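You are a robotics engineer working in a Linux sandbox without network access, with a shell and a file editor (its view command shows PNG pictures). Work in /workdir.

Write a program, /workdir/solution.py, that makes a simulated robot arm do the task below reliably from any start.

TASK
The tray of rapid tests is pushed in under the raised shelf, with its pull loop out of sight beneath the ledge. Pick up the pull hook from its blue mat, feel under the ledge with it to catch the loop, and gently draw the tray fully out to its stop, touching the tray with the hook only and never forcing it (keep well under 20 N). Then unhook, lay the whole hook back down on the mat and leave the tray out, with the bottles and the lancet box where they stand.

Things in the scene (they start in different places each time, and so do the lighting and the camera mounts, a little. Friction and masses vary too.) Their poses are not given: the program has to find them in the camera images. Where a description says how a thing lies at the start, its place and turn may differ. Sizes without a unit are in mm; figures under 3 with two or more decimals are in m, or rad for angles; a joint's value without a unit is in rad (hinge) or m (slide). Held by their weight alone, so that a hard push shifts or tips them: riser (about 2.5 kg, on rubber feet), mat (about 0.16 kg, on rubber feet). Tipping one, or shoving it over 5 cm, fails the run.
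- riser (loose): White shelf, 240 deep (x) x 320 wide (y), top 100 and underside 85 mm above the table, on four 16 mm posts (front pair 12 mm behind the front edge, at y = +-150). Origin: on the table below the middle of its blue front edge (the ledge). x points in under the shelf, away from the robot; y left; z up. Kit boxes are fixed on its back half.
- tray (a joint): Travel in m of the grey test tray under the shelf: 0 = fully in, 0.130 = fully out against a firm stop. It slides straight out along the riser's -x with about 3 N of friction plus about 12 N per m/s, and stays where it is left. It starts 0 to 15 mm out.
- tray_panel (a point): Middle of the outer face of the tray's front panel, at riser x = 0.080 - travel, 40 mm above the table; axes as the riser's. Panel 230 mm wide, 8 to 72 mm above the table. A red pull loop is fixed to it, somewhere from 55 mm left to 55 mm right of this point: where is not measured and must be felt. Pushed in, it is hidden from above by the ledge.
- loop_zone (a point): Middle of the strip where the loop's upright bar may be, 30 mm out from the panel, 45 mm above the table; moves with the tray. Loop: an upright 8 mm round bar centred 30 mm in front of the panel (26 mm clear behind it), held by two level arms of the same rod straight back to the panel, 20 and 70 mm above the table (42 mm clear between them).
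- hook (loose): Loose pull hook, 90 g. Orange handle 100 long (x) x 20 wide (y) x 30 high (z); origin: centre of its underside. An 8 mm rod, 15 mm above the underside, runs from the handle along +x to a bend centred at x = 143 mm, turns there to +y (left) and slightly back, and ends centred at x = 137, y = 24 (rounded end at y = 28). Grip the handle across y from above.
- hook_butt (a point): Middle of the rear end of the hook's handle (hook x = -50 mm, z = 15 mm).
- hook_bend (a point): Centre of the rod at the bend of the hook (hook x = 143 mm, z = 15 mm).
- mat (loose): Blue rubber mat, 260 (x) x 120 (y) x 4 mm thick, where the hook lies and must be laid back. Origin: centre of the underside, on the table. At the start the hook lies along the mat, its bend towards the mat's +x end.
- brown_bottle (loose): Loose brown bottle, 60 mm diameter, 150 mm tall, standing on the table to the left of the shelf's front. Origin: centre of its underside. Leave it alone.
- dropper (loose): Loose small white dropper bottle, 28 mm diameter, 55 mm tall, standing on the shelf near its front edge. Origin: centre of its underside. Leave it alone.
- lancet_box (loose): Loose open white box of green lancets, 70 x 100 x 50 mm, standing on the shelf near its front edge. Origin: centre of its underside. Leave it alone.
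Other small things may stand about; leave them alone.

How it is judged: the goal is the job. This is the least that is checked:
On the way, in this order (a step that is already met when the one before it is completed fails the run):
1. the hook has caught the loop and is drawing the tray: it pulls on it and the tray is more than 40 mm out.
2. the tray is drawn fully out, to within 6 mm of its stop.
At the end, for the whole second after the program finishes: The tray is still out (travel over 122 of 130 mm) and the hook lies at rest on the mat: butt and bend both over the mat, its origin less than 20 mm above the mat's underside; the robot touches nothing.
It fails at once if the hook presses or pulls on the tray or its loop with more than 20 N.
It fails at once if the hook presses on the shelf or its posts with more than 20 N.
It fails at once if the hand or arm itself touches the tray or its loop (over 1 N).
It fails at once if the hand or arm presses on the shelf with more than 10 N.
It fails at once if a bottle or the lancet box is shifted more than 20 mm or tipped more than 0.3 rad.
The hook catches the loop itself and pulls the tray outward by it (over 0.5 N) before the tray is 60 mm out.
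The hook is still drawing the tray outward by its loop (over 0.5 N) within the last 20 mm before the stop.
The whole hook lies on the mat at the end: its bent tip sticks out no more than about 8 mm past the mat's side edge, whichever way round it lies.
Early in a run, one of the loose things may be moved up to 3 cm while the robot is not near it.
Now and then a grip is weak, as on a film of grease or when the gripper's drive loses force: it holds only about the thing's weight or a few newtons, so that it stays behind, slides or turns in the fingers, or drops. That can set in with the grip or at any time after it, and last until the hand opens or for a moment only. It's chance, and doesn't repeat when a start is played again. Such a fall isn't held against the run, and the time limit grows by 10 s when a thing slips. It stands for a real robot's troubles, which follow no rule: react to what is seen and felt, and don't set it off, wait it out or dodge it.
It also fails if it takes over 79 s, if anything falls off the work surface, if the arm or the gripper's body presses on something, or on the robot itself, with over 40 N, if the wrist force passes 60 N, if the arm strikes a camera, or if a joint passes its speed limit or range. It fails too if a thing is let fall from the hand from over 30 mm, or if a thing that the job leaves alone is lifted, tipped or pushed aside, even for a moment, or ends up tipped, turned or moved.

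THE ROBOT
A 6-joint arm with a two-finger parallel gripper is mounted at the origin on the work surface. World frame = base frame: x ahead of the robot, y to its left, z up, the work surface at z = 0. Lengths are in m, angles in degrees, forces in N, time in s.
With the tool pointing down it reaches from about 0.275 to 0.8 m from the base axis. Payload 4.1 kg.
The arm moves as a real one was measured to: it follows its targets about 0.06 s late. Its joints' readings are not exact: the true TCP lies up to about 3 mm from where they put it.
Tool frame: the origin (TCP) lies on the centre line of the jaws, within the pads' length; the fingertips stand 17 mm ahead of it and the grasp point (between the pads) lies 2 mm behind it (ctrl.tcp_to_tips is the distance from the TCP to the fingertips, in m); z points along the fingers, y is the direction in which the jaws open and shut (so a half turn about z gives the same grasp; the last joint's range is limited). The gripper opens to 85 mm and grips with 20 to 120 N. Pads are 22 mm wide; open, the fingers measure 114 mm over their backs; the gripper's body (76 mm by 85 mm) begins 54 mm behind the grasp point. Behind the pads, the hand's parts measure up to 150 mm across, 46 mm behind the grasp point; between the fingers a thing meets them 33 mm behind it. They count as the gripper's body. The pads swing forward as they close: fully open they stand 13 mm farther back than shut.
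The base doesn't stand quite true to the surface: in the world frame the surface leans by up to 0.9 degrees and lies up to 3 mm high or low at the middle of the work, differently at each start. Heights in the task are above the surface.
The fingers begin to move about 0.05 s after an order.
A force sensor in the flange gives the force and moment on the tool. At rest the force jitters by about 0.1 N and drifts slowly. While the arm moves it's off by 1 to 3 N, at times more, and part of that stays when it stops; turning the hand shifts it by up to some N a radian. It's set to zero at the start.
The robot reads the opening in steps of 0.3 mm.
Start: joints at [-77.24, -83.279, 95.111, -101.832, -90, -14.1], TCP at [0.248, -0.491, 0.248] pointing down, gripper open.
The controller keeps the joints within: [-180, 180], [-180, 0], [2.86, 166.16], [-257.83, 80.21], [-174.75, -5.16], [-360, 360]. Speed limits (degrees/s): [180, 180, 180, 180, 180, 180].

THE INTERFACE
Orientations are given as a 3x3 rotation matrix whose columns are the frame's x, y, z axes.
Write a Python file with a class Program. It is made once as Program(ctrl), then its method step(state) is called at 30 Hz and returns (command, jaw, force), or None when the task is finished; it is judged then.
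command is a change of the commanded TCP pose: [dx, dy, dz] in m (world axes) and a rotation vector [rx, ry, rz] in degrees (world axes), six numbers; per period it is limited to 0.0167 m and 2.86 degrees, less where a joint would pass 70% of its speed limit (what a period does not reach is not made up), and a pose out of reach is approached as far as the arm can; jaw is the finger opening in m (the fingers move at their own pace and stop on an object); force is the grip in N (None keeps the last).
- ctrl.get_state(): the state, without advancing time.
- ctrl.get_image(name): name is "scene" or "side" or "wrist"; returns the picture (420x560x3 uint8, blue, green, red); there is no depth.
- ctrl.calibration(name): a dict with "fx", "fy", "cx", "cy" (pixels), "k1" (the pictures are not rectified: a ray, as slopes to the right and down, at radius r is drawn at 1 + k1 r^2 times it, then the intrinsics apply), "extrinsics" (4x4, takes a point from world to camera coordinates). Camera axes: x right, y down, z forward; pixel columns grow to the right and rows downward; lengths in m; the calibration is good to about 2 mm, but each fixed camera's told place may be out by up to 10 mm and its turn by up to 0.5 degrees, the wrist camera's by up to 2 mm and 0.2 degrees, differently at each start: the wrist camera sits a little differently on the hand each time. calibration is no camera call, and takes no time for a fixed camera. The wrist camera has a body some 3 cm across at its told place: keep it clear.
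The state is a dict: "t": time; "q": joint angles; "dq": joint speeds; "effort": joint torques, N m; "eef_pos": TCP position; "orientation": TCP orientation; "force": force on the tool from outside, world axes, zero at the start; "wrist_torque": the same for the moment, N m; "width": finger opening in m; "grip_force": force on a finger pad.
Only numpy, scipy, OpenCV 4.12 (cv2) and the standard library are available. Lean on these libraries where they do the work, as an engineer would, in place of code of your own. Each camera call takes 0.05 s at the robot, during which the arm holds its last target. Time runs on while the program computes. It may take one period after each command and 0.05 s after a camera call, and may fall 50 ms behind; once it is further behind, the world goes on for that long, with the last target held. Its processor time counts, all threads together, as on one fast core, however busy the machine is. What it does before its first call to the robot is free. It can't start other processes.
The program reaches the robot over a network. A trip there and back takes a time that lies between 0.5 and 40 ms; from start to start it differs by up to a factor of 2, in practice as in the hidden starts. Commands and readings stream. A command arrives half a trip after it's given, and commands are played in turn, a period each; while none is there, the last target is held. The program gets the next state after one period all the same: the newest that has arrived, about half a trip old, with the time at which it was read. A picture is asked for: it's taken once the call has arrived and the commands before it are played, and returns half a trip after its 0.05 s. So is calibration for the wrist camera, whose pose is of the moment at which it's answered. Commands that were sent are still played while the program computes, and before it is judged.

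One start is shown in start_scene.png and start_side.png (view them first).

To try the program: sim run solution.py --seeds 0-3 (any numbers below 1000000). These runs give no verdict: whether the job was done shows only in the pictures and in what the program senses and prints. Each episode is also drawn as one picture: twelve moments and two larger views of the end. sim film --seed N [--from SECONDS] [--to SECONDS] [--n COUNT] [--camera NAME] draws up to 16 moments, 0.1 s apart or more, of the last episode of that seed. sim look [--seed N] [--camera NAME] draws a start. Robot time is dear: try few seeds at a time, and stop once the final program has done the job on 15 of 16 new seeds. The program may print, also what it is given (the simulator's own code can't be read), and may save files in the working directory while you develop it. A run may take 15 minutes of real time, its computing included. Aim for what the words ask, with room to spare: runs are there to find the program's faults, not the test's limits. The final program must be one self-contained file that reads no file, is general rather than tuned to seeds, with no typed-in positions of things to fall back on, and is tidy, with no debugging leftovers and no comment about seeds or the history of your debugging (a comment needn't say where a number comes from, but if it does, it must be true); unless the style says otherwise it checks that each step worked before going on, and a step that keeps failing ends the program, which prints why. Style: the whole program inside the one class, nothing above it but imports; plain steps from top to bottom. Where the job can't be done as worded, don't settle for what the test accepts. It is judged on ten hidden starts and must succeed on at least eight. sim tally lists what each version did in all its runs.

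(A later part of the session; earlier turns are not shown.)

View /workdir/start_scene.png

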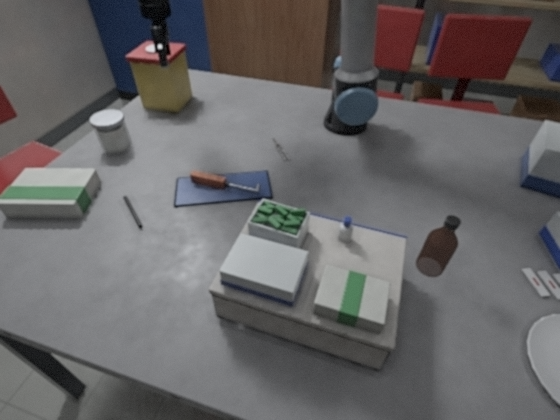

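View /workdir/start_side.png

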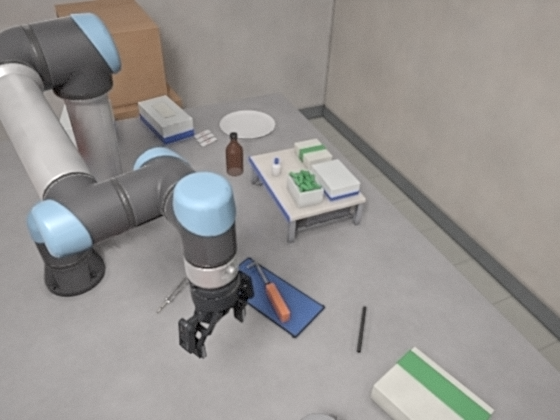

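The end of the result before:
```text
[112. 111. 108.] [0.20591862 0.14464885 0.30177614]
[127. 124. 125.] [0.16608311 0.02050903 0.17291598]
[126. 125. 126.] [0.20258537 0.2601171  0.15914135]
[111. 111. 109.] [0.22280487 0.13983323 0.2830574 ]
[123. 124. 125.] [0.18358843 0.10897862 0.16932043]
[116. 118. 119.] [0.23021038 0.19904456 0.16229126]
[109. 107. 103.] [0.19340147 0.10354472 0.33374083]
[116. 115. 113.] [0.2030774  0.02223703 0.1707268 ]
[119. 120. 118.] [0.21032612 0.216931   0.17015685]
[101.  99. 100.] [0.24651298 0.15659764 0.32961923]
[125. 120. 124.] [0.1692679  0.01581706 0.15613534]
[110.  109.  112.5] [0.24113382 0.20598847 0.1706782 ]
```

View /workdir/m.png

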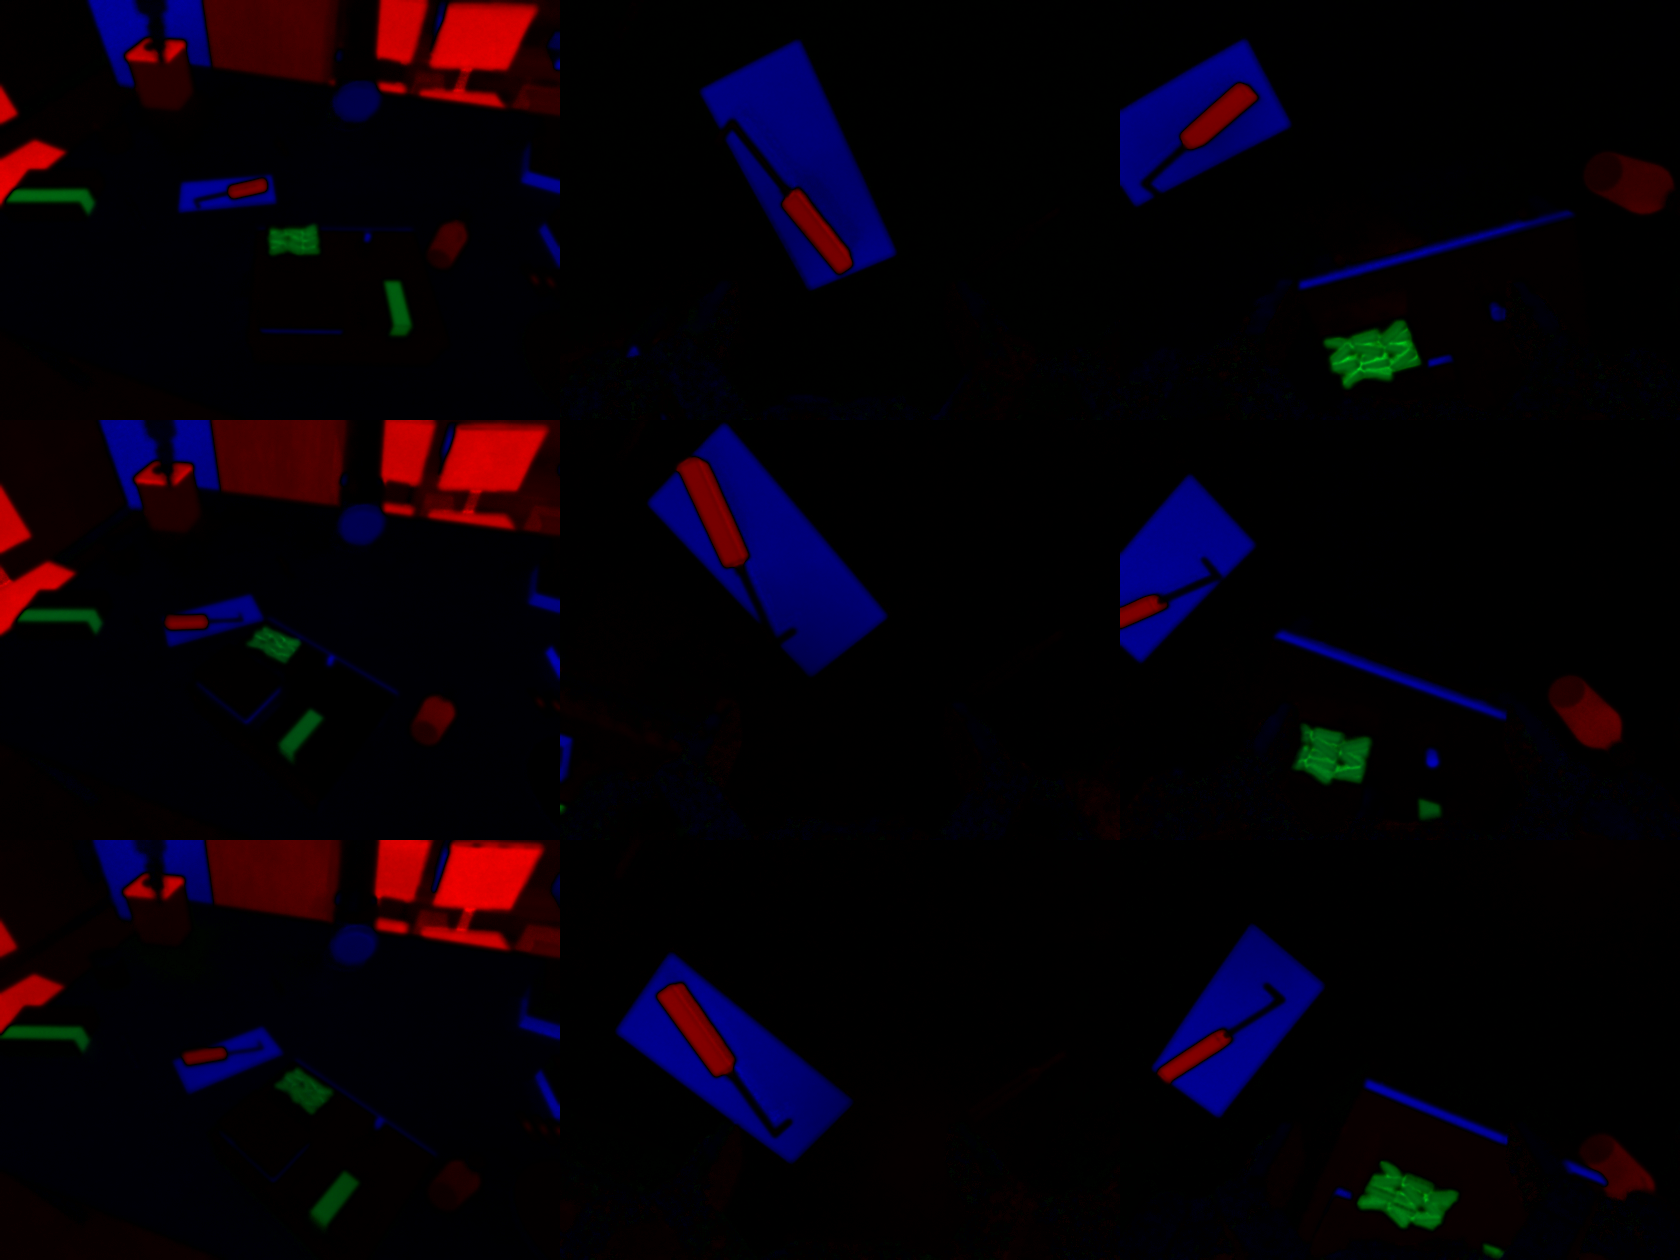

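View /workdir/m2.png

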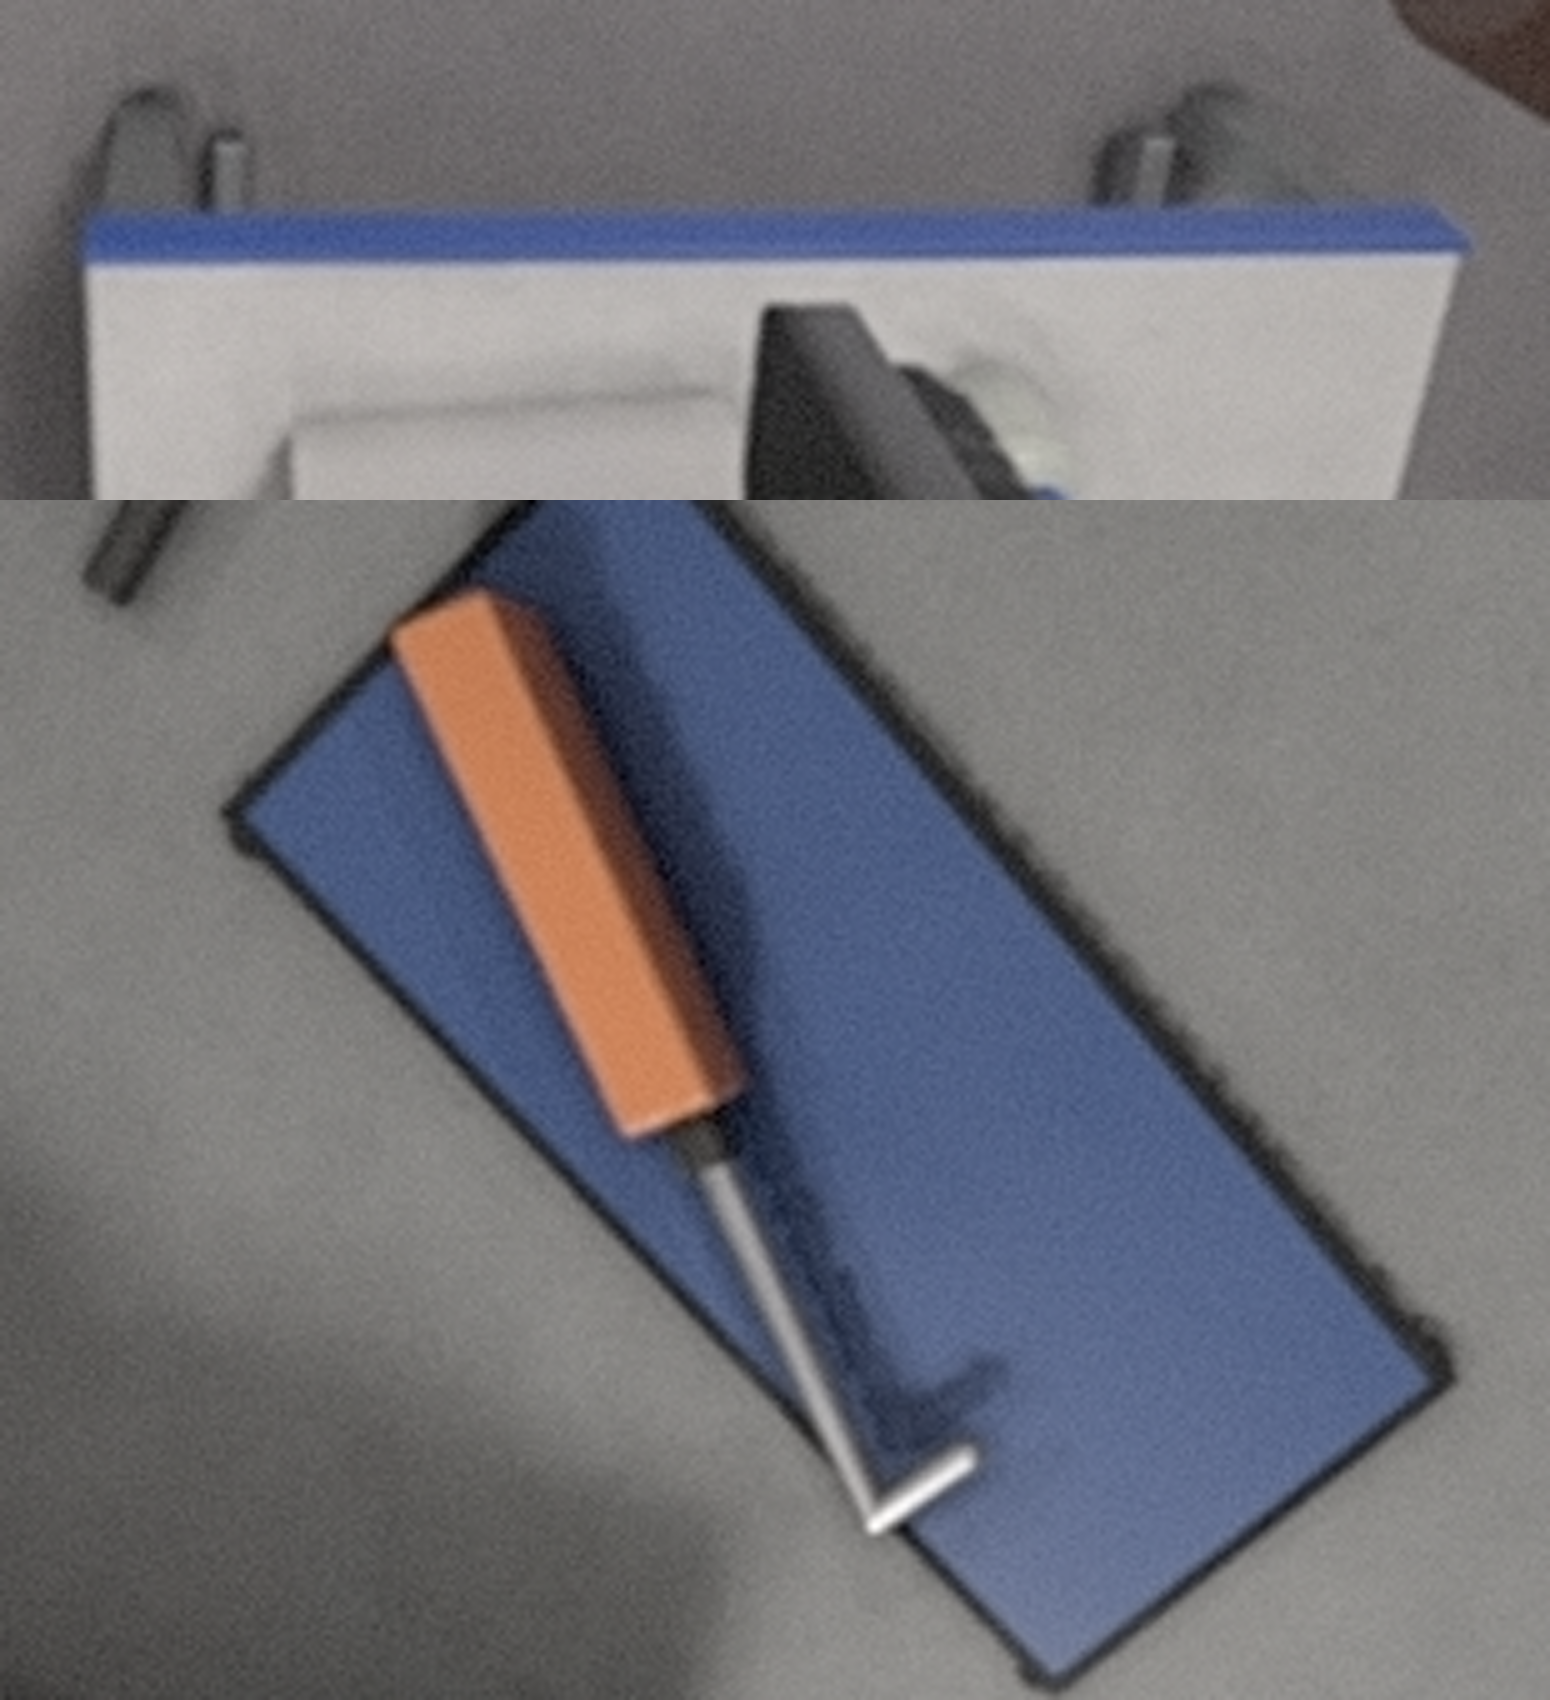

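```bash
cd /workdir; cat > solution.py <<'E'
import itertools

import cv2
import numpy as np
from scipy.optimize import least_squares


class Program:
    """Draws the tray out from under the shelf with the pull hook, then lays the hook back.

    A pose is (x, y, z, heading) in m and rad. The hand always points down, and its heading
    is the way the held hook points, so the wrist camera looks at the handle's butt.
    """

    class Setback(Exception):
        """A step did not work."""

    DT = 1 / 30
    TRIES = 4

    # Coloured parts, as opposite corners of a box in the thing's own frame.
    HANDLE = ((-0.050, -0.010, 0.0), (0.050, 0.010, 0.030))
    LEDGE = ((-0.002, -0.160, 0.085), (0.002, 0.160, 0.100))
    MAT = ((-0.127, -0.057, 0.003), (0.127, 0.057, 0.004))

    # In the hook's frame.
    GRIP = np.array([0.005, 0.0, 0.021, 0.0])
    BEND = np.array([0.143, 0.0, 0.015, 0.0])
    ROD = 0.004

    # In the shelf's frame.
    PANEL_IN, PANEL_OUT = 0.080, -0.050
    ENTRY_Y = -0.100
    WORK_Z = 0.043
    PULL_GAP = 0.020

    SENSOR_TO_ROD = 0.18

    def __init__(self, ctrl):
        self.ctrl = ctrl
        self.state = ctrl.get_state()
        tool_x = self.state["orientation"][:, 0]
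        self.hand = np.r_[self.state["eef_pos"], np.arctan2(-tool_x[1], -tool_x[0])]
        self.jaw, self.grip_force = 0.085, 60.0
        self.shelf = self.mat = self.hook = None
        self.panel_x = self.loop_y = None
        self.held = None
        self.tray_out = False
        self.next_check = 0.0
        self.zero = np.zeros(6)
        self.commands = self.job()

    def step(self, state):
        self.state = state
        return next(self.commands, None)

    # ------------------------------------------------------------------ the job

    def job(self):
        for step in (self.find_things, self.open_tray, self.lay_hook_back):
            for _ in range(self.TRIES):
                try:
                    yield from step()
                    break
                except self.Setback as why:
                    print(f"{self.state['t']:.1f} s, {step.__name__}: {why}")
                    yield from self.let_go()
            else:
                print(f"Giving up: {step.__name__} failed {self.TRIES} times.")
                return
        print("Done: the tray is out and the hook lies on the mat.")

    def find_things(self):
        """Find things roughly in the scene camera, then measure the shelf from above."""
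        picture, camera = self.picture("scene")
        blue, green, orange = self.colours(picture)
        self.mat = self.largest_patch(blue > 0.06, camera, 0.004, "mat")
        self.hook = self.largest_patch(orange > 0.10, camera, 0.02, "hook")
        self.hook[2] = self.mat[2] = 0.0
        self.hook = self.point_along_rod(self.hook, picture, camera)
        lancets = self.largest_patch(green > 0.05, camera, 0.15, "lancets")
        shelf = np.r_[lancets[:2], 0.0, np.arctan2(lancets[1], lancets[0])]
        shelf = self.compose(shelf, (-0.05, 0.05, 0, 0))
        for _ in range(4):
            yield from self.move(self.compose(shelf, (-0.02, 0, 0.33, 0)))
            yield from self.wait(0.15)
            seen, whole = self.see_ledge(shelf)
            shift = np.abs(self.relative(shelf, seen))
            shelf = seen
            if whole and max(shift[:2]) < 0.04 and shift[3] < 0.2:
                self.shelf = shelf
                self.shelf_picture = self.picture("scene")
                return
        raise self.Setback("cannot see the whole ledge")

    def open_tray(self):
        yield from self.pick_up_hook()
        if not self.in_loop_zone():
            if self.tray_out:
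                return
            yield from self.go_to_entry()
        yield from self.feel_for_panel()
        yield from self.feel_for_loop()
        yield from self.draw_to_stop()
        yield from self.unhook()

    def pick_up_hook(self):
        yield from self.locate_hook()
        grasp = self.compose(self.hook, self.GRIP)
        self.jaw = 0.050
        yield from self.move(grasp + (0, 0, 0.030, 0))
        yield from self.tare()
        if (yield from self.move(grasp, 0.06, until=lambda: self.force()[2] > 8)):
            raise self.Setback("the fingers came down on something")
        self.jaw, self.grip_force = 0.0, 60.0
        yield from self.wait(0.9)
        if abs(self.state["width"] - 0.020) > 0.004:
            raise self.Setback("the handle is not between the pads")
        self.held = self.see_handle_in_hand()
        bend = self.bend()
        yield from self.move_bend((bend[0], bend[1], self.WORK_Z, bend[3]), 0.06)
        yield from self.wait(0.1)
        self.check_grip()

    def locate_hook(self):
        """Look down on the hook until the hand stands right over its handle."""
        if self.hand[2] > 0.25:
            yield from self.look_at_mat()
        for _ in range(4):
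            yield from self.move(self.compose(self.hook, self.GRIP + (0, 0, 0.09, 0)))
            yield from self.wait(0.15)
            before, self.hook = self.hook, self.see_hook(*self.picture("wrist"))
            shift = np.abs(self.relative(before, self.hook))
            if max(shift[:2]) < 0.015 and shift[3] < 0.2:
                return
        raise self.Setback("the hook's place does not settle")

    def look_at_mat(self):
        yield from self.move(self.compose(self.hook, (0.06, 0, 0.22, 0)))
        yield from self.wait(0.15)
        picture, camera = self.picture("wrist")
        self.mat = self.see_mat(picture, camera)
        self.hook = self.point_along_rod(self.see_hook(picture, camera), picture, camera)

    def go_to_entry(self):
        """Bring the bend before the panel's right end, to the right of wherever the loop is."""
        self.follow_shelf()
        front = 0.0 if self.panel_x is None else min(0.0, self.panel_x - 0.034)
        y = self.ENTRY_Y if self.loop_y is None else max(self.ENTRY_Y, self.loop_y - 0.042)
        yield from self.carry(self.clear_of(self.bend(), front))
        yield from self.carry((front - 0.025, y, self.WORK_Z, 0))

    def feel_for_panel(self):
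        _, y, z, _ = self.bend()
        nearest = self.PANEL_IN - 0.015 if self.panel_x is None else self.panel_x
        start = max(nearest - self.ROD - 0.010, self.bend()[0])
        yield from self.tare()
        if (yield from self.probe((start, y, z, 0), 0.04, lambda f: np.hypot(*f) > 3)):
            raise self.Setback("the hook met something on its way in")
        yield from self.tare()
        if not (yield from self.probe((nearest + 0.022, y, z, 0), 0.008, lambda f: f[0] < -1.2)):
            raise self.Setback("no panel felt")
        self.panel_x = self.bend(measured=True)[0] + self.ROD
        yield from self.move_bend((self.panel_x - self.ROD - 0.006, y, z, 0), 0.03)

    def feel_for_loop(self):
        """Sweep left along the panel until the rod meets the bar; the tip is then behind it."""
        x, _, z, _ = self.bend()
        yield from self.tare()
        if not (yield from self.probe((x, 0.060, z, 0), 0.015, lambda f: np.hypot(*f) > 1.2)):
            raise self.Setback("no loop felt")
        y = self.bend(measured=True)[1]
        self.loop_y = y + 2 * self.ROD
        yield from self.move_bend((x, y - 0.003, z, 0), 0.03)

    def draw_to_stop(self):
        x, y, z, _ = self.bend()
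        stop = self.PANEL_OUT - self.PULL_GAP
        yield from self.tare()
        if not (yield from self.probe((x - 0.018, y, z, 0), 0.010, lambda f: f[0] > 1.2)):
            raise self.Setback("the hook has not caught the loop")
        try:
            near = min(stop + 0.010, self.bend()[0])
            if (yield from self.probe((near, y, z, 0), 0.025, lambda f: np.hypot(*f) > 8)):
                raise self.Setback("the tray is stuck short of its stop")
            if not (yield from self.probe((stop - 0.010, y, z, 0), 0.005, lambda f: f[0] > 7)):
                raise self.Setback("no stop felt")
        finally:
            self.panel_x = self.bend()[0] + self.PULL_GAP
        self.tray_out = True

    def unhook(self):
        x, y, z, _ = self.bend()
        yield from self.move_bend((x + 0.010, y, z, 0), 0.03)
        yield from self.tare()
        for goal in ((x + 0.010, y - 0.036, z, 0), (x - 0.010, y - 0.045, z, 0)):
            if (yield from self.probe(goal, 0.03, lambda f: np.hypot(*f) > 2)):
                raise self.Setback("the hook is still caught")

    def lay_hook_back(self):
        if self.held is None:
            yield from self.pick_up_hook()
        mat = self.mat.copy()
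        mat[3] = self.nearest_axis(mat[3], self.shelf[3])
        place = self.relative(self.shelf, self.compose(mat, (0.0945, -0.009, 0.019, 0)))
        above = np.r_[place[:2], self.WORK_Z, place[3]]
        for goal in (self.clear_of(self.bend(), self.PANEL_OUT - 0.015),
                     self.clear_of(above, self.PANEL_OUT - 0.015), above):
            yield from self.carry(goal)
        yield from self.let_go()
        yield from self.look_at_mat()
        on_mat = self.relative(self.mat, self.hook)
        for point in ((-0.050, 0, 0, 0), (0.147, 0, 0, 0), (0.137, 0.028, 0, 0)):
            if np.any(np.abs(self.compose(on_mat, point)[:2]) > (0.125, 0.055)):
                raise self.Setback("the hook is not wholly on the mat")

    def let_go(self):
        """Set the hook down where it is, if it is still in the hand, and raise the open hand."""
        if self.held is not None:
            self.held = None
            if self.state["width"] > 0.012:
                self.grip_force = 20.0
                yield from self.tare()
                floor = np.r_[self.hand[:2], self.shelf[2] + self.GRIP[2] - 0.003, self.hand[3]]
                yield from self.move(floor, 0.02, until=lambda: self.force()[2] > 5)
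            self.hook = self.compose(self.hand, -self.GRIP)
            self.hook[2] = self.shelf[2]
        self.jaw = 0.050
        yield from self.wait(0.5)
        yield from self.move(np.r_[self.hand[:2], max(self.hand[2], 0.11), self.hand[3]])
        self.jaw = 0.085

    # ------------------------------------------------------------------ moving

    def command(self, change=(0, 0, 0, 0)):
        self.hand = self.hand + change
        yield np.r_[change[:3], 0, 0, np.degrees(change[3])], self.jaw, self.grip_force
        if self.held is not None and self.state["width"] < 0.012:
            raise self.Setback("the hook has dropped")

    def wait(self, seconds):
        for _ in range(round(seconds / self.DT)):
            yield from self.command()

    def move(self, goal, speed=0.3, until=None, lead=np.zeros(4)):
        """Move the hand's point `lead` straight to `goal`. True if `until` stopped it early."""
        start = self.compose(self.hand, lead)
        way = goal - start
        length = max(np.linalg.norm(way[:3]), abs(way[3]) * 0.22)
        acceleration = 0.6 if speed > 0.1 else 0.2
        done = pace = 0.0
        while done < length:
            pace = min(speed, pace + acceleration * self.DT,
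                       np.sqrt(2 * acceleration * (length - done)))
            done = min(length, done + pace * self.DT)
            yield from self.command(self.compose(start + way * done / length, -lead) - self.hand)
            if until and until():
                return True
        return False

    def move_bend(self, goal, speed, until=None):
        """Move the held hook's bend to a pose in the shelf's frame."""
        goal = self.compose(self.shelf, goal)
        return (yield from self.move(goal, speed, until, self.BEND - self.GRIP))

    def carry(self, goal):
        yield from self.move_bend(goal, 0.2)
        self.check_grip()

    def probe(self, goal, speed, contact):
        """Move the bend slowly, watching the grip. True if it stopped on `contact` at the tip."""
        def felt():
            if contact(self.tip_force()) or np.linalg.norm(self.force()) > 12:
                return True
            if self.state["t"] > self.next_check:
                self.check_grip()
            return False

        stopped = yield from self.move_bend(goal, speed, felt)
        return stopped

    def bend(self, measured=False):
        """Pose of the held hook's bend in the shelf's frame."""
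        hand = np.r_[self.state["eef_pos"], self.hand[3]] if measured else self.hand
        return self.relative(self.shelf, self.compose(hand, self.BEND - self.GRIP))

    def clear_of(self, bend, front):
        """The pose `bend`, drawn back until hook and hand can turn in front of x = `front`."""
        x = min(bend[0], front - 0.025, front - 0.09 + 0.14 * np.cos(bend[3]))
        return np.r_[x, bend[1:]]

    def in_loop_zone(self):
        x, y, _, _ = self.bend()
        return self.panel_x is not None and x > self.panel_x - 0.030 and abs(y) < 0.11

    # ------------------------------------------------------------------ feeling

    def wrench(self):
        return np.r_[self.state["force"], self.state["wrist_torque"]]

    def tare(self):
        yield from self.wait(0.2)
        readings = []
        for _ in range(4):
            yield from self.command()
            readings.append(self.wrench())
        self.zero = np.mean(readings, axis=0)

    def force(self):
        return (self.wrench() - self.zero)[:3]

    def tip_force(self):
        """Force on the bend, along and across the hook, from the moments at the wrist."""
        moment = self.turn(-self.hand[3]) @ (self.wrench() - self.zero)[3:]
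        return np.array([-moment[1] / self.SENSOR_TO_ROD, moment[2] / (self.BEND - self.GRIP)[0]])

    def check_grip(self):
        self.next_check = self.state["t"] + 0.6
        now = self.see_handle_in_hand()
        if np.abs(now - self.held)[0] > 8:
            raise self.Setback("the hook has slipped in the fingers")

    # ------------------------------------------------------------------ seeing

    def picture(self, name):
        return self.ctrl.get_image(name), self.ctrl.calibration(name)

    def see_handle_in_hand(self):
        orange = self.colours(self.ctrl.get_image("wrist"))[2]
        return np.array([(orange[:, 260:300] > 0.06).mean(axis=1).__gt__(0.5).argmax()], float)

    def see_ledge(self, guess):
        """Pose of the shelf from its blue ledge, and whether the whole ledge was in sight."""
        picture, camera = self.picture("wrist")
        strips = []
        for outline in self.outlines(self.colours(picture)[0] > 0.045):
            pose, length, width = self.rectangle(self.on_plane(outline, camera, 0.095))
            if length > 0.15 and width < 0.03:
                strips.append((length, pose, outline))
        if not strips:
            raise self.Setback("no ledge in sight")
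        length, pose, outline = max(strips, key=lambda strip: strip[0])
        pose[3] = self.nearest_axis(pose[3] + np.pi / 2, guess[3])
        if abs(length - 0.320) > 0.015:
            return pose, False
        return self.fit_box(self.LEDGE, pose, outline, camera), True

    def see_hook(self, picture, camera):
        found = []
        for outline in self.outlines(self.colours(picture)[2] > 0.06):
            pose, length, width = self.rectangle(self.on_plane(outline, camera, 0.025))
            if 0.05 < length < 0.13 and 0.012 < width < 0.05:
                pose[2:] = self.hook[2], self.nearest_axis(pose[3], self.hook[3])
                found.append((np.linalg.norm(pose[:2] - self.hook[:2]), pose, outline))
        if not found:
            raise self.Setback("no hook in sight")
        _, pose, outline = min(found, key=lambda handle: handle[0])
        return self.fit_box(self.HANDLE, pose, outline, camera)

    def see_mat(self, picture, camera):
        blue, _, orange = self.colours(picture)
        near = []
        for outline in self.outlines(blue > 0.04):
            points = self.on_plane(outline, camera, 0.004)
            if self.rectangle(points)[2] > 0.015 and np.linalg.norm(points.mean(0) - self.mat[:2]) < 0.15:
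                near.append(points)
        if not near:
            raise self.Setback("no mat in sight")
        pose, length, width = self.rectangle(np.vstack(near))
        if abs(length - 0.255) > 0.02 or abs(width - 0.115) > 0.02:
            raise self.Setback("cannot see the whole mat")
        pose[2] = self.shelf[2]
        return pose

    def point_along_rod(self, hook, picture, camera):
        """The pose `hook` or its half turn, whichever has the grey rod ahead of the handle."""
        blue = self.colours(picture)[0]

        def rod_contrast(pose):
            right, middle, left = self.top_view(blue, camera, pose, np.arange(0.06, 0.14, 0.002),
                                                (-0.012, 0, 0.012), 0.018)
            return np.mean(np.minimum(left, right) - middle)

        hook = max((hook, hook + (0, 0, 0, np.pi)), key=rod_contrast)
        hook[3] = (hook[3] + 2.8) % (2 * np.pi) - 2.8
        return hook

    def follow_shelf(self):
        """Correct the shelf's pose if the scene camera shows it has moved since it was measured."""
        xs, ys, pitch = np.arange(-0.05, 0.30, 0.002), np.arange(-0.22, 0.22, 0.002), 0.002
        now = self.picture("scene")
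        old, new = (self.top_view(cv2.cvtColor(picture, cv2.COLOR_BGR2GRAY), camera, self.shelf,
                                  xs, ys, 0.12) for picture, camera in (self.shelf_picture, now))
        on_shelf = (np.abs(ys)[:, None] < 0.17) & (xs > 0.0) & (xs < 0.25)
        corners = cv2.goodFeaturesToTrack(old, 80, 0.02, 8, mask=on_shelf.astype(np.uint8))
        moved, tracked, _ = cv2.calcOpticalFlowPyrLK(old, new, corners, None)
        a, b = ((p[tracked > 0] * pitch + (xs[0], ys[0])) for p in (corners, moved))
        motion, _ = cv2.estimateAffinePartial2D(a, b, ransacReprojThreshold=0.002)
        if motion is None:
            raise self.Setback("the shelf is lost from sight")
        self.motion = motion
        if np.linalg.norm(motion[:, 2]) > 0.004:
            turn = np.arctan2(motion[1, 0], motion[0, 0])
            self.shelf = self.compose(self.shelf, (*motion[:, 2], 0, turn))
            self.shelf_picture = now

    def largest_patch(self, mask, camera, height, name):
        """Pose of the broadest patch of `mask` within the arm's reach, at the given height."""
        xs, ys = np.arange(0.2, 0.85, 0.003), np.arange(-0.6, 0.6, 0.003)
        view = self.top_view(mask.astype(np.uint8), camera, np.zeros(4), xs, ys, height)
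        view[np.hypot(xs, ys[:, None]) > 0.8] = 0
        view = cv2.morphologyEx(view, cv2.MORPH_CLOSE, np.ones((3, 3), np.uint8))
        patches = [self.rectangle(outline * 0.003 + (xs[0], ys[0])) + (cv2.contourArea(outline),)
                   for outline in self.outlines(view)]
        if not patches:
            raise self.Setback(f"no {name} in sight")
        return max(patches, key=lambda patch: patch[3] * patch[2] / patch[1])[0]

    def fit_box(self, box, pose, outline, camera):
        """Refine a pose so that the box's silhouette matches an outline in the picture."""
        corners = np.array(list(itertools.product(*zip(*box))))
        seen = self.slopes(outline[::2], camera)
        to_camera = camera["extrinsics"]

        def misfit(guess):
            points = corners @ self.turn(guess[3]).T + guess[:3]
            points = points @ to_camera[:3, :3].T + to_camera[:3, 3]
            points = points[:, :2] / points[:, 2:]
            hull = points[cv2.convexHull(points.astype(np.float32), returnPoints=False)[:, 0]]
            normals = (np.roll(hull, -1, axis=0) - hull)[:, ::-1] * (1, -1)
            normals /= np.linalg.norm(normals, axis=1, keepdims=True)
            outside = (seen @ normals.T - (hull * normals).sum(axis=1)).max(axis=1)
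            return np.r_[outside * camera["fx"] - guess[4], (guess[2] - pose[2]) / 0.01]

        fit = least_squares(misfit, np.r_[pose, 0.0], loss="soft_l1", max_nfev=25,
                            x_scale=(0.001, 0.001, 0.002, 0.01, 1), ftol=1e-4)
        return fit.x[:4]

    @staticmethod
    def colours(picture):
        """How blue, green and orange each pixel is, taking the table as grey."""
        table = np.median(picture[::10, ::10].reshape(-1, 3), axis=0)
        b, g, r = (np.float32(channel) / np.float32(grey) for channel, grey
                   in zip(cv2.split(cv2.GaussianBlur(picture, (3, 3), 0)), table))
        total = b + g + r + 0.5
        return (b - r) / total, (g - np.maximum(b, r)) / total, (r - np.maximum(b, g)) / total

    @staticmethod
    def outlines(mask):
        contours, _ = cv2.findContours(np.uint8(mask), cv2.RETR_EXTERNAL, cv2.CHAIN_APPROX_NONE)
        return [np.float32(c[:, 0]) for c in contours if cv2.contourArea(c) > 100]

    @staticmethod
    def rectangle(points):
        """Pose (along the long side), length and width of the rectangle round some points."""
        centre, size, angle = cv2.minAreaRect(np.float32(points))
        heading = np.radians(angle if size[0] > size[1] else angle + 90)
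        return np.r_[centre, 0.0, heading], max(size), min(size)

    @staticmethod
    def slopes(pixels, camera):
        matrix = np.array([[camera["fx"], 0, camera["cx"]], [0, camera["fy"], camera["cy"]], [0, 0, 1]])
        return cv2.undistortPoints(pixels[:, None], matrix, np.r_[camera["k1"], 0, 0, 0])[:, 0]

    def on_plane(self, pixels, camera, height):
        """Where the rays through some pixels meet a level plane."""
        to_world = np.linalg.inv(camera["extrinsics"])
        rays = np.c_[self.slopes(pixels, camera), np.ones(len(pixels))] @ to_world[:3, :3].T
        return to_world[:2, 3] + rays[:, :2] * (height - to_world[2, 3]) / rays[:, 2:]

    def top_view(self, image, camera, pose, xs, ys, height):
        """The image resampled on a level grid in the frame `pose`: columns xs, rows ys."""
        grid = np.dstack(np.broadcast_arrays(*np.meshgrid(xs, ys), height))
        points = grid @ self.turn(pose[3]).T + pose[:3]
        points = points @ camera["extrinsics"][:3, :3].T + camera["extrinsics"][:3, 3]
        slopes = points[..., :2] / points[..., 2:]
        slopes *= 1 + camera["k1"] * (slopes ** 2).sum(axis=2, keepdims=True)
        pixels = slopes * (camera["fx"], camera["fy"]) + (camera["cx"], camera["cy"])
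        return cv2.remap(image, np.float32(pixels), None, cv2.INTER_LINEAR)

    # ------------------------------------------------------------------ poses

    @staticmethod
    def turn(heading):
        c, s = np.cos(heading), np.sin(heading)
        return np.array([[c, -s, 0], [s, c, 0], [0, 0, 1]])

    def compose(self, frame, pose):
        """World pose of a pose given in `frame`."""
        return np.r_[frame[:3] + self.turn(frame[3]) @ pose[:3], frame[3] + pose[3]]

    def relative(self, frame, pose):
        """A world pose, given in `frame`."""
        return np.r_[self.turn(-frame[3]) @ (pose[:3] - frame[:3]), pose[3] - frame[3]]

    @staticmethod
    def nearest_axis(heading, wanted):
        """`heading` turned by half turns to come nearest to `wanted`."""
        return wanted + (heading - wanted + np.pi / 2) % np.pi - np.pi / 2
E
cat > devtail.py <<'E'


import pickle, time, sys, os
_Base = Program
class _Ctrl:
    def __init__(s, c, owner): s.c=c; s.o=owner; s.tcp_to_tips=c.tcp_to_tips
    def get_state(s): return s.c.get_state()
    def calibration(s, n):
        k=s.c.calibration(n); s.o.pics[-1]['k']=k; return k
    def get_image(s, n):
        im=s.c.get_image(n); s.o.pics.append(dict(n=n,im=im,t=s.o.state['t'],ph=s.o.phase(),hand=s.o.hand.copy(),held=s.o.held is not None)); return im
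class Program(_Base):
    def __init__(s, ctrl):
        np.set_printoptions(precision=4,suppress=True,linewidth=200)
        s.pics=[]; s.log=[]; s.last=None; s.ph=''
        s.tag=str(int(ctrl.calibration('scene')['fx']*1000))
        _Base.__init__(s,_Ctrl(ctrl,s))
    def phase(s): return s.ph
    def step(s, st):
        r=_Base.step(s,st)
        g=s.commands; names=[]
        while g is not None and g.gi_frame is not None: names.append(g.gi_code.co_name); g=g.gi_yieldfrom
        s.ph='/'.join(n for n in names[2:] if n not in('move','move_bend','command','wait'))
        top=names[2] if len(names)>2 else ''
        if top!=s.last and VERB:
            print(f"  {st['t']:.1f} {top}", s.bend()*1000 if s.shelf is not None else '', s.panel_x and round(s.panel_x,4), s.loop_y and round(s.loop_y,4)); s.last=top
        s.log.append(dict(st,ph=s.ph,hand=s.hand.copy(),zero=s.zero.copy(),tip=s.tip_force(),bend=s.bend() if s.shelf is not None else np.zeros(4)))
        if r is None:
            print('tag',s.tag,'shelf',s.shelf,'mat',s.mat,'hook on mat',s.relative(s.mat,s.hook),'panel',s.panel_x,'loop',s.loop_y)
            for n in ('side','scene'): s.picture(n)
        if r is None or (len(s.log)%SAVE==0):
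            pickle.dump(dict(log=s.log,pics=s.pics,shelf=s.shelf,mat=s.mat,hook=s.hook),open(f'd/r_{s.tag}.pk','wb'))
        return r
VERB=1; SAVE=100000
E
cat > off.py <<'E'
import pickle,glob,cv2,numpy as np,time
from solution import Program
np.set_printoptions(precision=4,suppress=True)
P=Program.__new__(Program)
for f in sorted(glob.glob('d/p1_*')):
    log,p=pickle.load(open(f,'rb'))
    im,k=p[0][1:3]; t=time.time(); b,g,o=P.colours(im)
    P.mat=P.largest_patch(b>.06,k,.004,'m'); h=P.largest_patch(o>.1,k,.02,'m'); P.hook=P.point_along_rod(h,im,k)
    print(P.mat,P.hook,P.largest_patch(g>.05,k,.15,'m'),time.time()-t)
    P.shelf=np.zeros(4)
    t=time.time();h=P.see_hook(*p[2][1:3]); print(' hook',h,P.point_along_rod(h,*p[2][1:3]),time.time()-t, P.see_mat(*p[2][1:3]))
    for i in (3,6):
        P.picture=lambda n:p[i][1:3]
        t=time.time();print(' ledge',P.see_ledge(np.zeros(4)),time.time()-t)
E
python3 off.py
```

```text
[ 0.4698 -0.2389  0.      1.9945] [ 0.4549 -0.184   0.     -0.9601] [0.6823 0.0033 0.     1.9296] 0.041265010833740234
 hook [ 0.4449 -0.1875  0.0014 -0.9441] [ 0.4449 -0.1875  0.0014 -0.9441] 0.01136469841003418 [ 0.4592 -0.2438  0.      2.0007]
 ledge (array([ 0.5905,  0.0628, -0.0075,  0.2906]), True) 0.010207176208496094
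 ledge (array([ 0.5924,  0.0636, -0.0067,  0.2938]), True) 0.01223134994506836
[ 0.5016 -0.2705  0.      2.2826] [ 0.5516 -0.3175  0.      1.9614] [ 0.6544 -0.0424  0.      1.3258] 0.027552127838134766
 hook [ 0.5385 -0.3298  0.0128  1.9363] [ 0.5385 -0.3298  0.0128  1.9363] 0.00813436508178711 [ 0.4928 -0.2827  0.      2.2717]
 ledge (array([ 0.5928,  0.0244,  0.    , -0.3811]), False) 0.0014140605926513672
 ledge (array([ 0.5917,  0.0286,  0.    , -0.3895]), False) 0.0013985633850097656
[ 0.5257 -0.1938  0.      2.415 ] [ 0.5529 -0.2464  0.      2.1045] [0.6692 0.0339 0.     1.1071] 0.027022600173950195
 hook [ 0.5625 -0.2392  0.0212  2.0888] [ 0.5625 -0.2392  0.0212  2.0888] 0.009086847305297852 [ 0.5388 -0.1865  0.      2.411 ]
 ledge (array([ 0.6143,  0.073 ,  0.    , -0.4329]), False) 0.0014524459838867188
 ledge (array([ 0.6138,  0.0757,  0.    , -0.4304]), False) 0.0013866424560546875
[ 0.54   -0.2847  0.      1.9567] [ 0.4977 -0.2304  0.     -0.8961] [0.6912 0.0931 0.     1.6705] 0.021261215209960938
 hook [ 0.488  -0.2354  0.0254 -0.9532] [ 0.488  -0.2354  0.0254 -0.9532] 0.009154796600341797 [ 0.5304 -0.2874  0.      1.9554]
 ledge (array([ 0.609 ,  0.1504, -0.0021,  0.0007]), True) 0.006460666656494141
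Traceback (most recent call last):
  File "/workdir/off.py", line 14, in <module>
    t=time.time();print(' ledge',P.see_ledge(np.zeros(4)),time.time()-t)
                                 ~~~~~~~~~~~^^^^^^^^^^^^^
  File "/workdir/solution.py", line 341, in see_ledge
    raise self.Setback("no ledge in sight")
solution.Program.Setback: no ledge in sight
```

```bash
cd /workdir; cat > off2.py <<'E'
import pickle,glob,cv2,numpy as np,time,itertools
import solution
from solution import Program
ls=solution.least_squares
def ls2(*a,**k):
    r=ls(*a,**k); print('   x',r.x,'rms',r.fun.std(),r.nfev); return r
solution.least_squares=ls2
np.set_printoptions(precision=4,suppress=True)
P=Program.__new__(Program); out=[]
for f in sorted(glob.glob('d/p1_*')):
    log,p=pickle.load(open(f,'rb'))
    im,k=p[0][1:3]; b,g,o=P.colours(im)
    P.hook=P.largest_patch(o>.1,k,.02,'m')
    im,k=p[2][1:3]
    h=P.see_hook(im,k)
    c=np.array(list(itertools.product(*zip(*P.HANDLE))))@P.turn(h[3]).T+h[:3]
    c=c@k['extrinsics'][:3,:3].T+k['extrinsics'][:3,3]; s=c[:,:2]/c[:,2:]; s*=1+k['k1']*(s**2).sum(1,keepdims=True); px=s*k['fx']+[k['cx'],k['cy']]
    big=cv2.resize(im,None,fx=5,fy=5,interpolation=cv2.INTER_CUBIC)
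    for ol in P.outlines(P.colours(im)[2]>.06):
        for q in ol: cv2.circle(big,tuple((q*5+2).astype(int)),1,(0,255,0),-1)
    for q in px: cv2.circle(big,tuple((q*5+2).astype(int)),3,(0,0,255),-1)
    m=(px.mean(0)*5).astype(int); out.append(big[m[1]-300:m[1]+300,m[0]-230:m[0]+230])
cv2.imwrite('m.png',np.hstack(out))
E
python3 off2.py
```

View /workdir/m.png

```text
   x [ 0.4449 -0.1875  0.0014  2.1974 -1.5349] rms 0.452612784179473 9
   x [ 0.5385 -0.3298  0.0128  1.9363 -1.338 ] rms 0.6237624477681241 11
   x [ 0.5625 -0.2392  0.0212  2.0888 -2.6355] rms 0.6293487056606774 12
   x [ 0.488  -0.2354  0.0254  2.1884 -2.299 ] rms 0.6544830845492644 13
```

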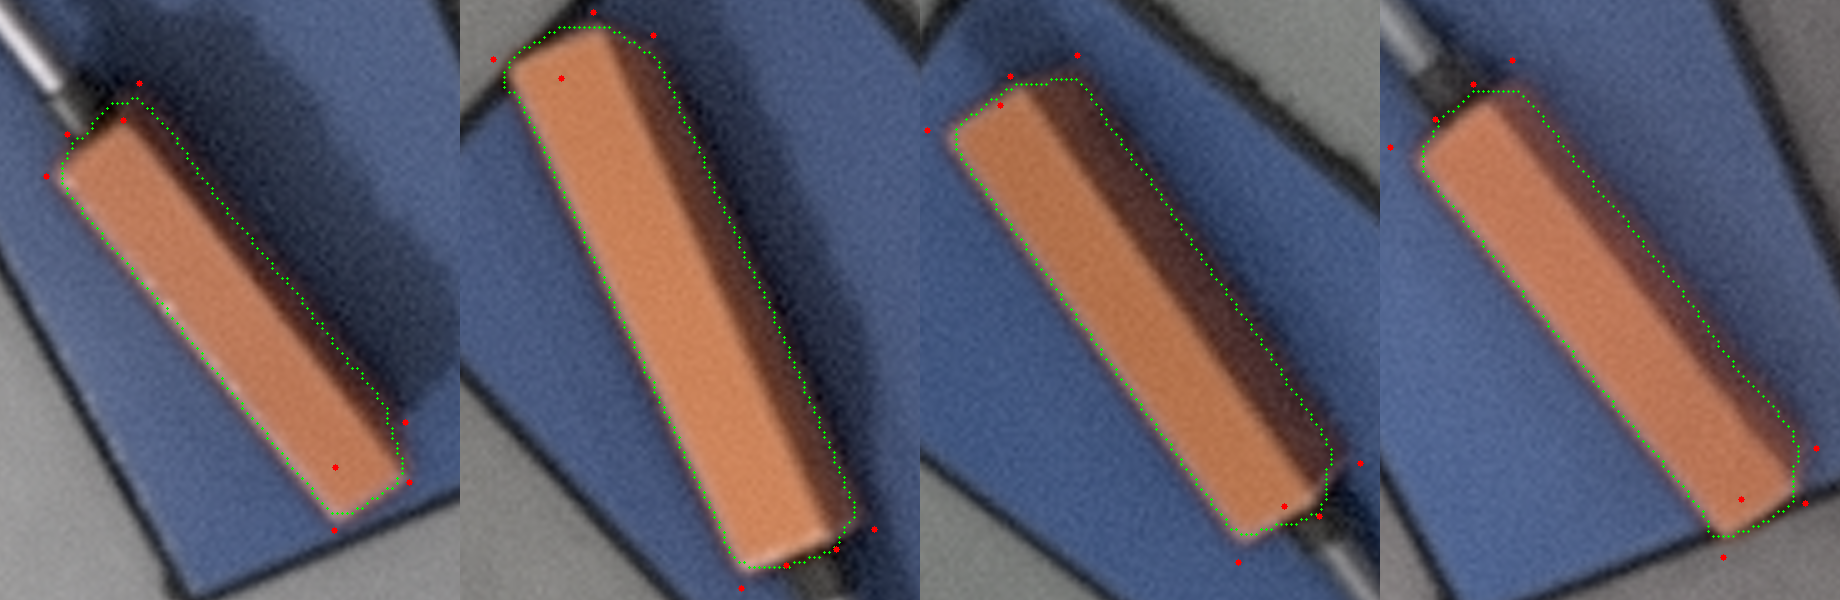

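```bash
cd /workdir; python3 - <<'E'
s=open('solution.py').read()
s=s.replace('''    def fit_box(self, box, pose, outline, camera):''','''    def fit_box(self, box, pose, outline, camera, height_doubt=0.01):''')
s=s.replace("(guess[2] - pose[2]) / 0.01]","(guess[2] - pose[2]) / height_doubt]")
s=s.replace('''                pose[2:] = self.hook[2], self.nearest_axis(pose[3], self.hook[3])''','''                pose[2:] = self.ground(pose), self.nearest_axis(pose[3], self.hook[3])''')
s=s.replace("return self.fit_box(self.HANDLE, pose, outline, camera)","return self.fit_box(self.HANDLE, pose, outline, camera, height_doubt=1e-5)")
a=s.index("    def see_mat("); b=s.index("    def point_along_rod")
s=s[:a]+'''    def see_mat(self, picture, camera):
        pieces = []
        for outline in self.outlines(self.colours(picture)[0] > 0.04):
            pose, _, width = self.rectangle(self.on_plane(outline, camera, 0.004))
            if width > 0.015 and np.linalg.norm(pose[:2] - self.mat[:2]) < 0.12:
                pieces.append(outline)
        if not pieces:
            raise self.Setback("no mat in sight")
        filled = np.zeros(picture.shape[:2], np.uint8)
        cv2.fillConvexPoly(filled, np.int32(cv2.convexHull(np.vstack(pieces))), 1)
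        outline = self.outlines(filled)[0]
        pose, length, width = self.rectangle(self.on_plane(outline, camera, 0.004))
        if abs(length - 0.255) > 0.02 or abs(width - 0.115) > 0.02:
            raise self.Setback("cannot see the whole mat")
        return self.fit_box(self.MAT, pose, outline, camera)

    def ground(self, pose):
        """Height of the mat or of the table under a pose."""
        if np.all(np.abs(self.relative(self.mat, pose)[:2]) < (0.13, 0.06)):
            return self.mat[2] + 0.004
        distances = [np.linalg.norm(pose[:2] - thing[:2]) for thing in (self.mat, self.shelf)]
        return np.average((self.shelf[2], self.mat[2]), weights=distances)

'''+s[b:]
s=s.replace("0.005, 0.0, 0.021, 0.0","0.005, 0.0, 0.023, 0.0")
s=s.replace("self.shelf[2] + self.GRIP[2] - 0.003","self.ground(self.hand) + self.GRIP[2] - 0.003")
s=s.replace("self.hook[2] = self.shelf[2]","self.hook[2] = self.ground(self.hook)")
open('solution.py','w').write(s)
E
sed -i 's/for i in (3,6)/for i in (3,)/' off.py; python3 off.py; cat solution.py devtail.py > dev.py; sim run dev.py --seeds 0
```

```text
[ 0.4698 -0.2389  0.      1.9945] [ 0.4549 -0.184   0.     -0.9601] [0.6823 0.0033 0.     1.9296] 0.03384995460510254
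 hook [ 0.4448 -0.1885  0.004  -0.9439] [ 0.4448 -0.1885  0.004  -0.9439] 0.011086463928222656 [ 0.46   -0.2428 -0.0053  2.002 ]
 ledge (array([ 0.5905,  0.0628, -0.0075,  0.2906]), True) 0.007776975631713867
[ 0.5016 -0.2705  0.      2.2826] [ 0.5516 -0.3175  0.      1.9614] [ 0.6544 -0.0424  0.      1.3258] 0.02229619026184082
 hook [ 0.5416 -0.33    0.004   1.9355] [ 0.5416 -0.33    0.004   1.9355] 0.006148338317871094 [ 0.4937 -0.2822 -0.0046  2.2708]
 ledge (array([ 0.5928,  0.0244,  0.    , -0.3811]), False) 0.0015957355499267578
[ 0.5257 -0.1938  0.      2.415 ] [ 0.5529 -0.2464  0.      2.1045] [0.6692 0.0339 0.     1.1071] 0.024475574493408203
 hook [ 0.5699 -0.2349  0.004   2.089 ] [ 0.5699 -0.2349  0.004   2.089 ] 0.006627082824707031 [ 0.5392 -0.1865 -0.0007  2.4098]
 ledge (array([ 0.6143,  0.073 ,  0.    , -0.4329]), False) 0.0015134811401367188
[ 0.54   -0.2847  0.      1.9567] [ 0.4977 -0.2304  0.     -0.8961] [0.6912 0.0931 0.     1.6705] 0.024724960327148438
 hook [ 0.4922 -0.2294  0.004  -0.95  ] [ 0.4922 -0.2294  0.004  -0.95  ] 0.006661415100097656 [ 0.5304 -0.2872  0.      1.9558]
 ledge (array([ 0.609 ,  0.1504, -0.0021,  0.0007]), True) 0.006726503372192383
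seed 0: ran (52.35 s, 0.12 s of it while the program computed)
  peaks (forces smoothed over 0.04 s; joint_speed as a share of its limit): {'wrist_N': 12.61, 'joint_speed': 0.54}
  printed:
      0.0 move  None None
      2.7 wait  None None
      2.9 move  None None
      3.7 wait  None None
      3.8 pick_up_hook [117.8251   0.759  321.8227   1.9395] None None
      10.8 go_to_entry [ -33.9914 -287.181    43.     2528.4269] None None
      15.2 feel_for_panel [ -25. -100.   43.    0.] None None
      20.5 feel_for_loop [  58.5239 -100.       43.        0.    ] 0.0685 None
      31.6 draw_to_stop [58.5239 37.0604 43.      0.    ] 0.0685 0.0481
      39.9 unhook [-68.9444  37.0604  43.       0.    ] -0.0492 0.0481
      43.1 carry [-79.8333  -7.9396  43.       0.    ] -0.0492 0.0481
      46.9 let_go [ 124.4169 -374.7711   43.     -301.2171] -0.0492 0.0481
      49.8 look_at_mat [ 124.6904 -374.8561   99.0921 -301.2171] -0.0492 0.0481
    Done: the tray is out and the hook lies on the mat.
      50.8  [ 176.9406 -391.0887  214.1078 -301.2171] -0.0492 0.0481
    tag 342185 shelf [ 0.6433  0.1352  0.0035 -0.4265] mat [ 0.5373 -0.1921 -0.0021  2.4135] hook on mat [ 0.0523  0.0083  0.004  -3.1389] panel -0.049166666666666664 loop 0.04806041763148363
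seed 0 drawn, picture: /workdir/pics/film_6_0.png
1 run
```

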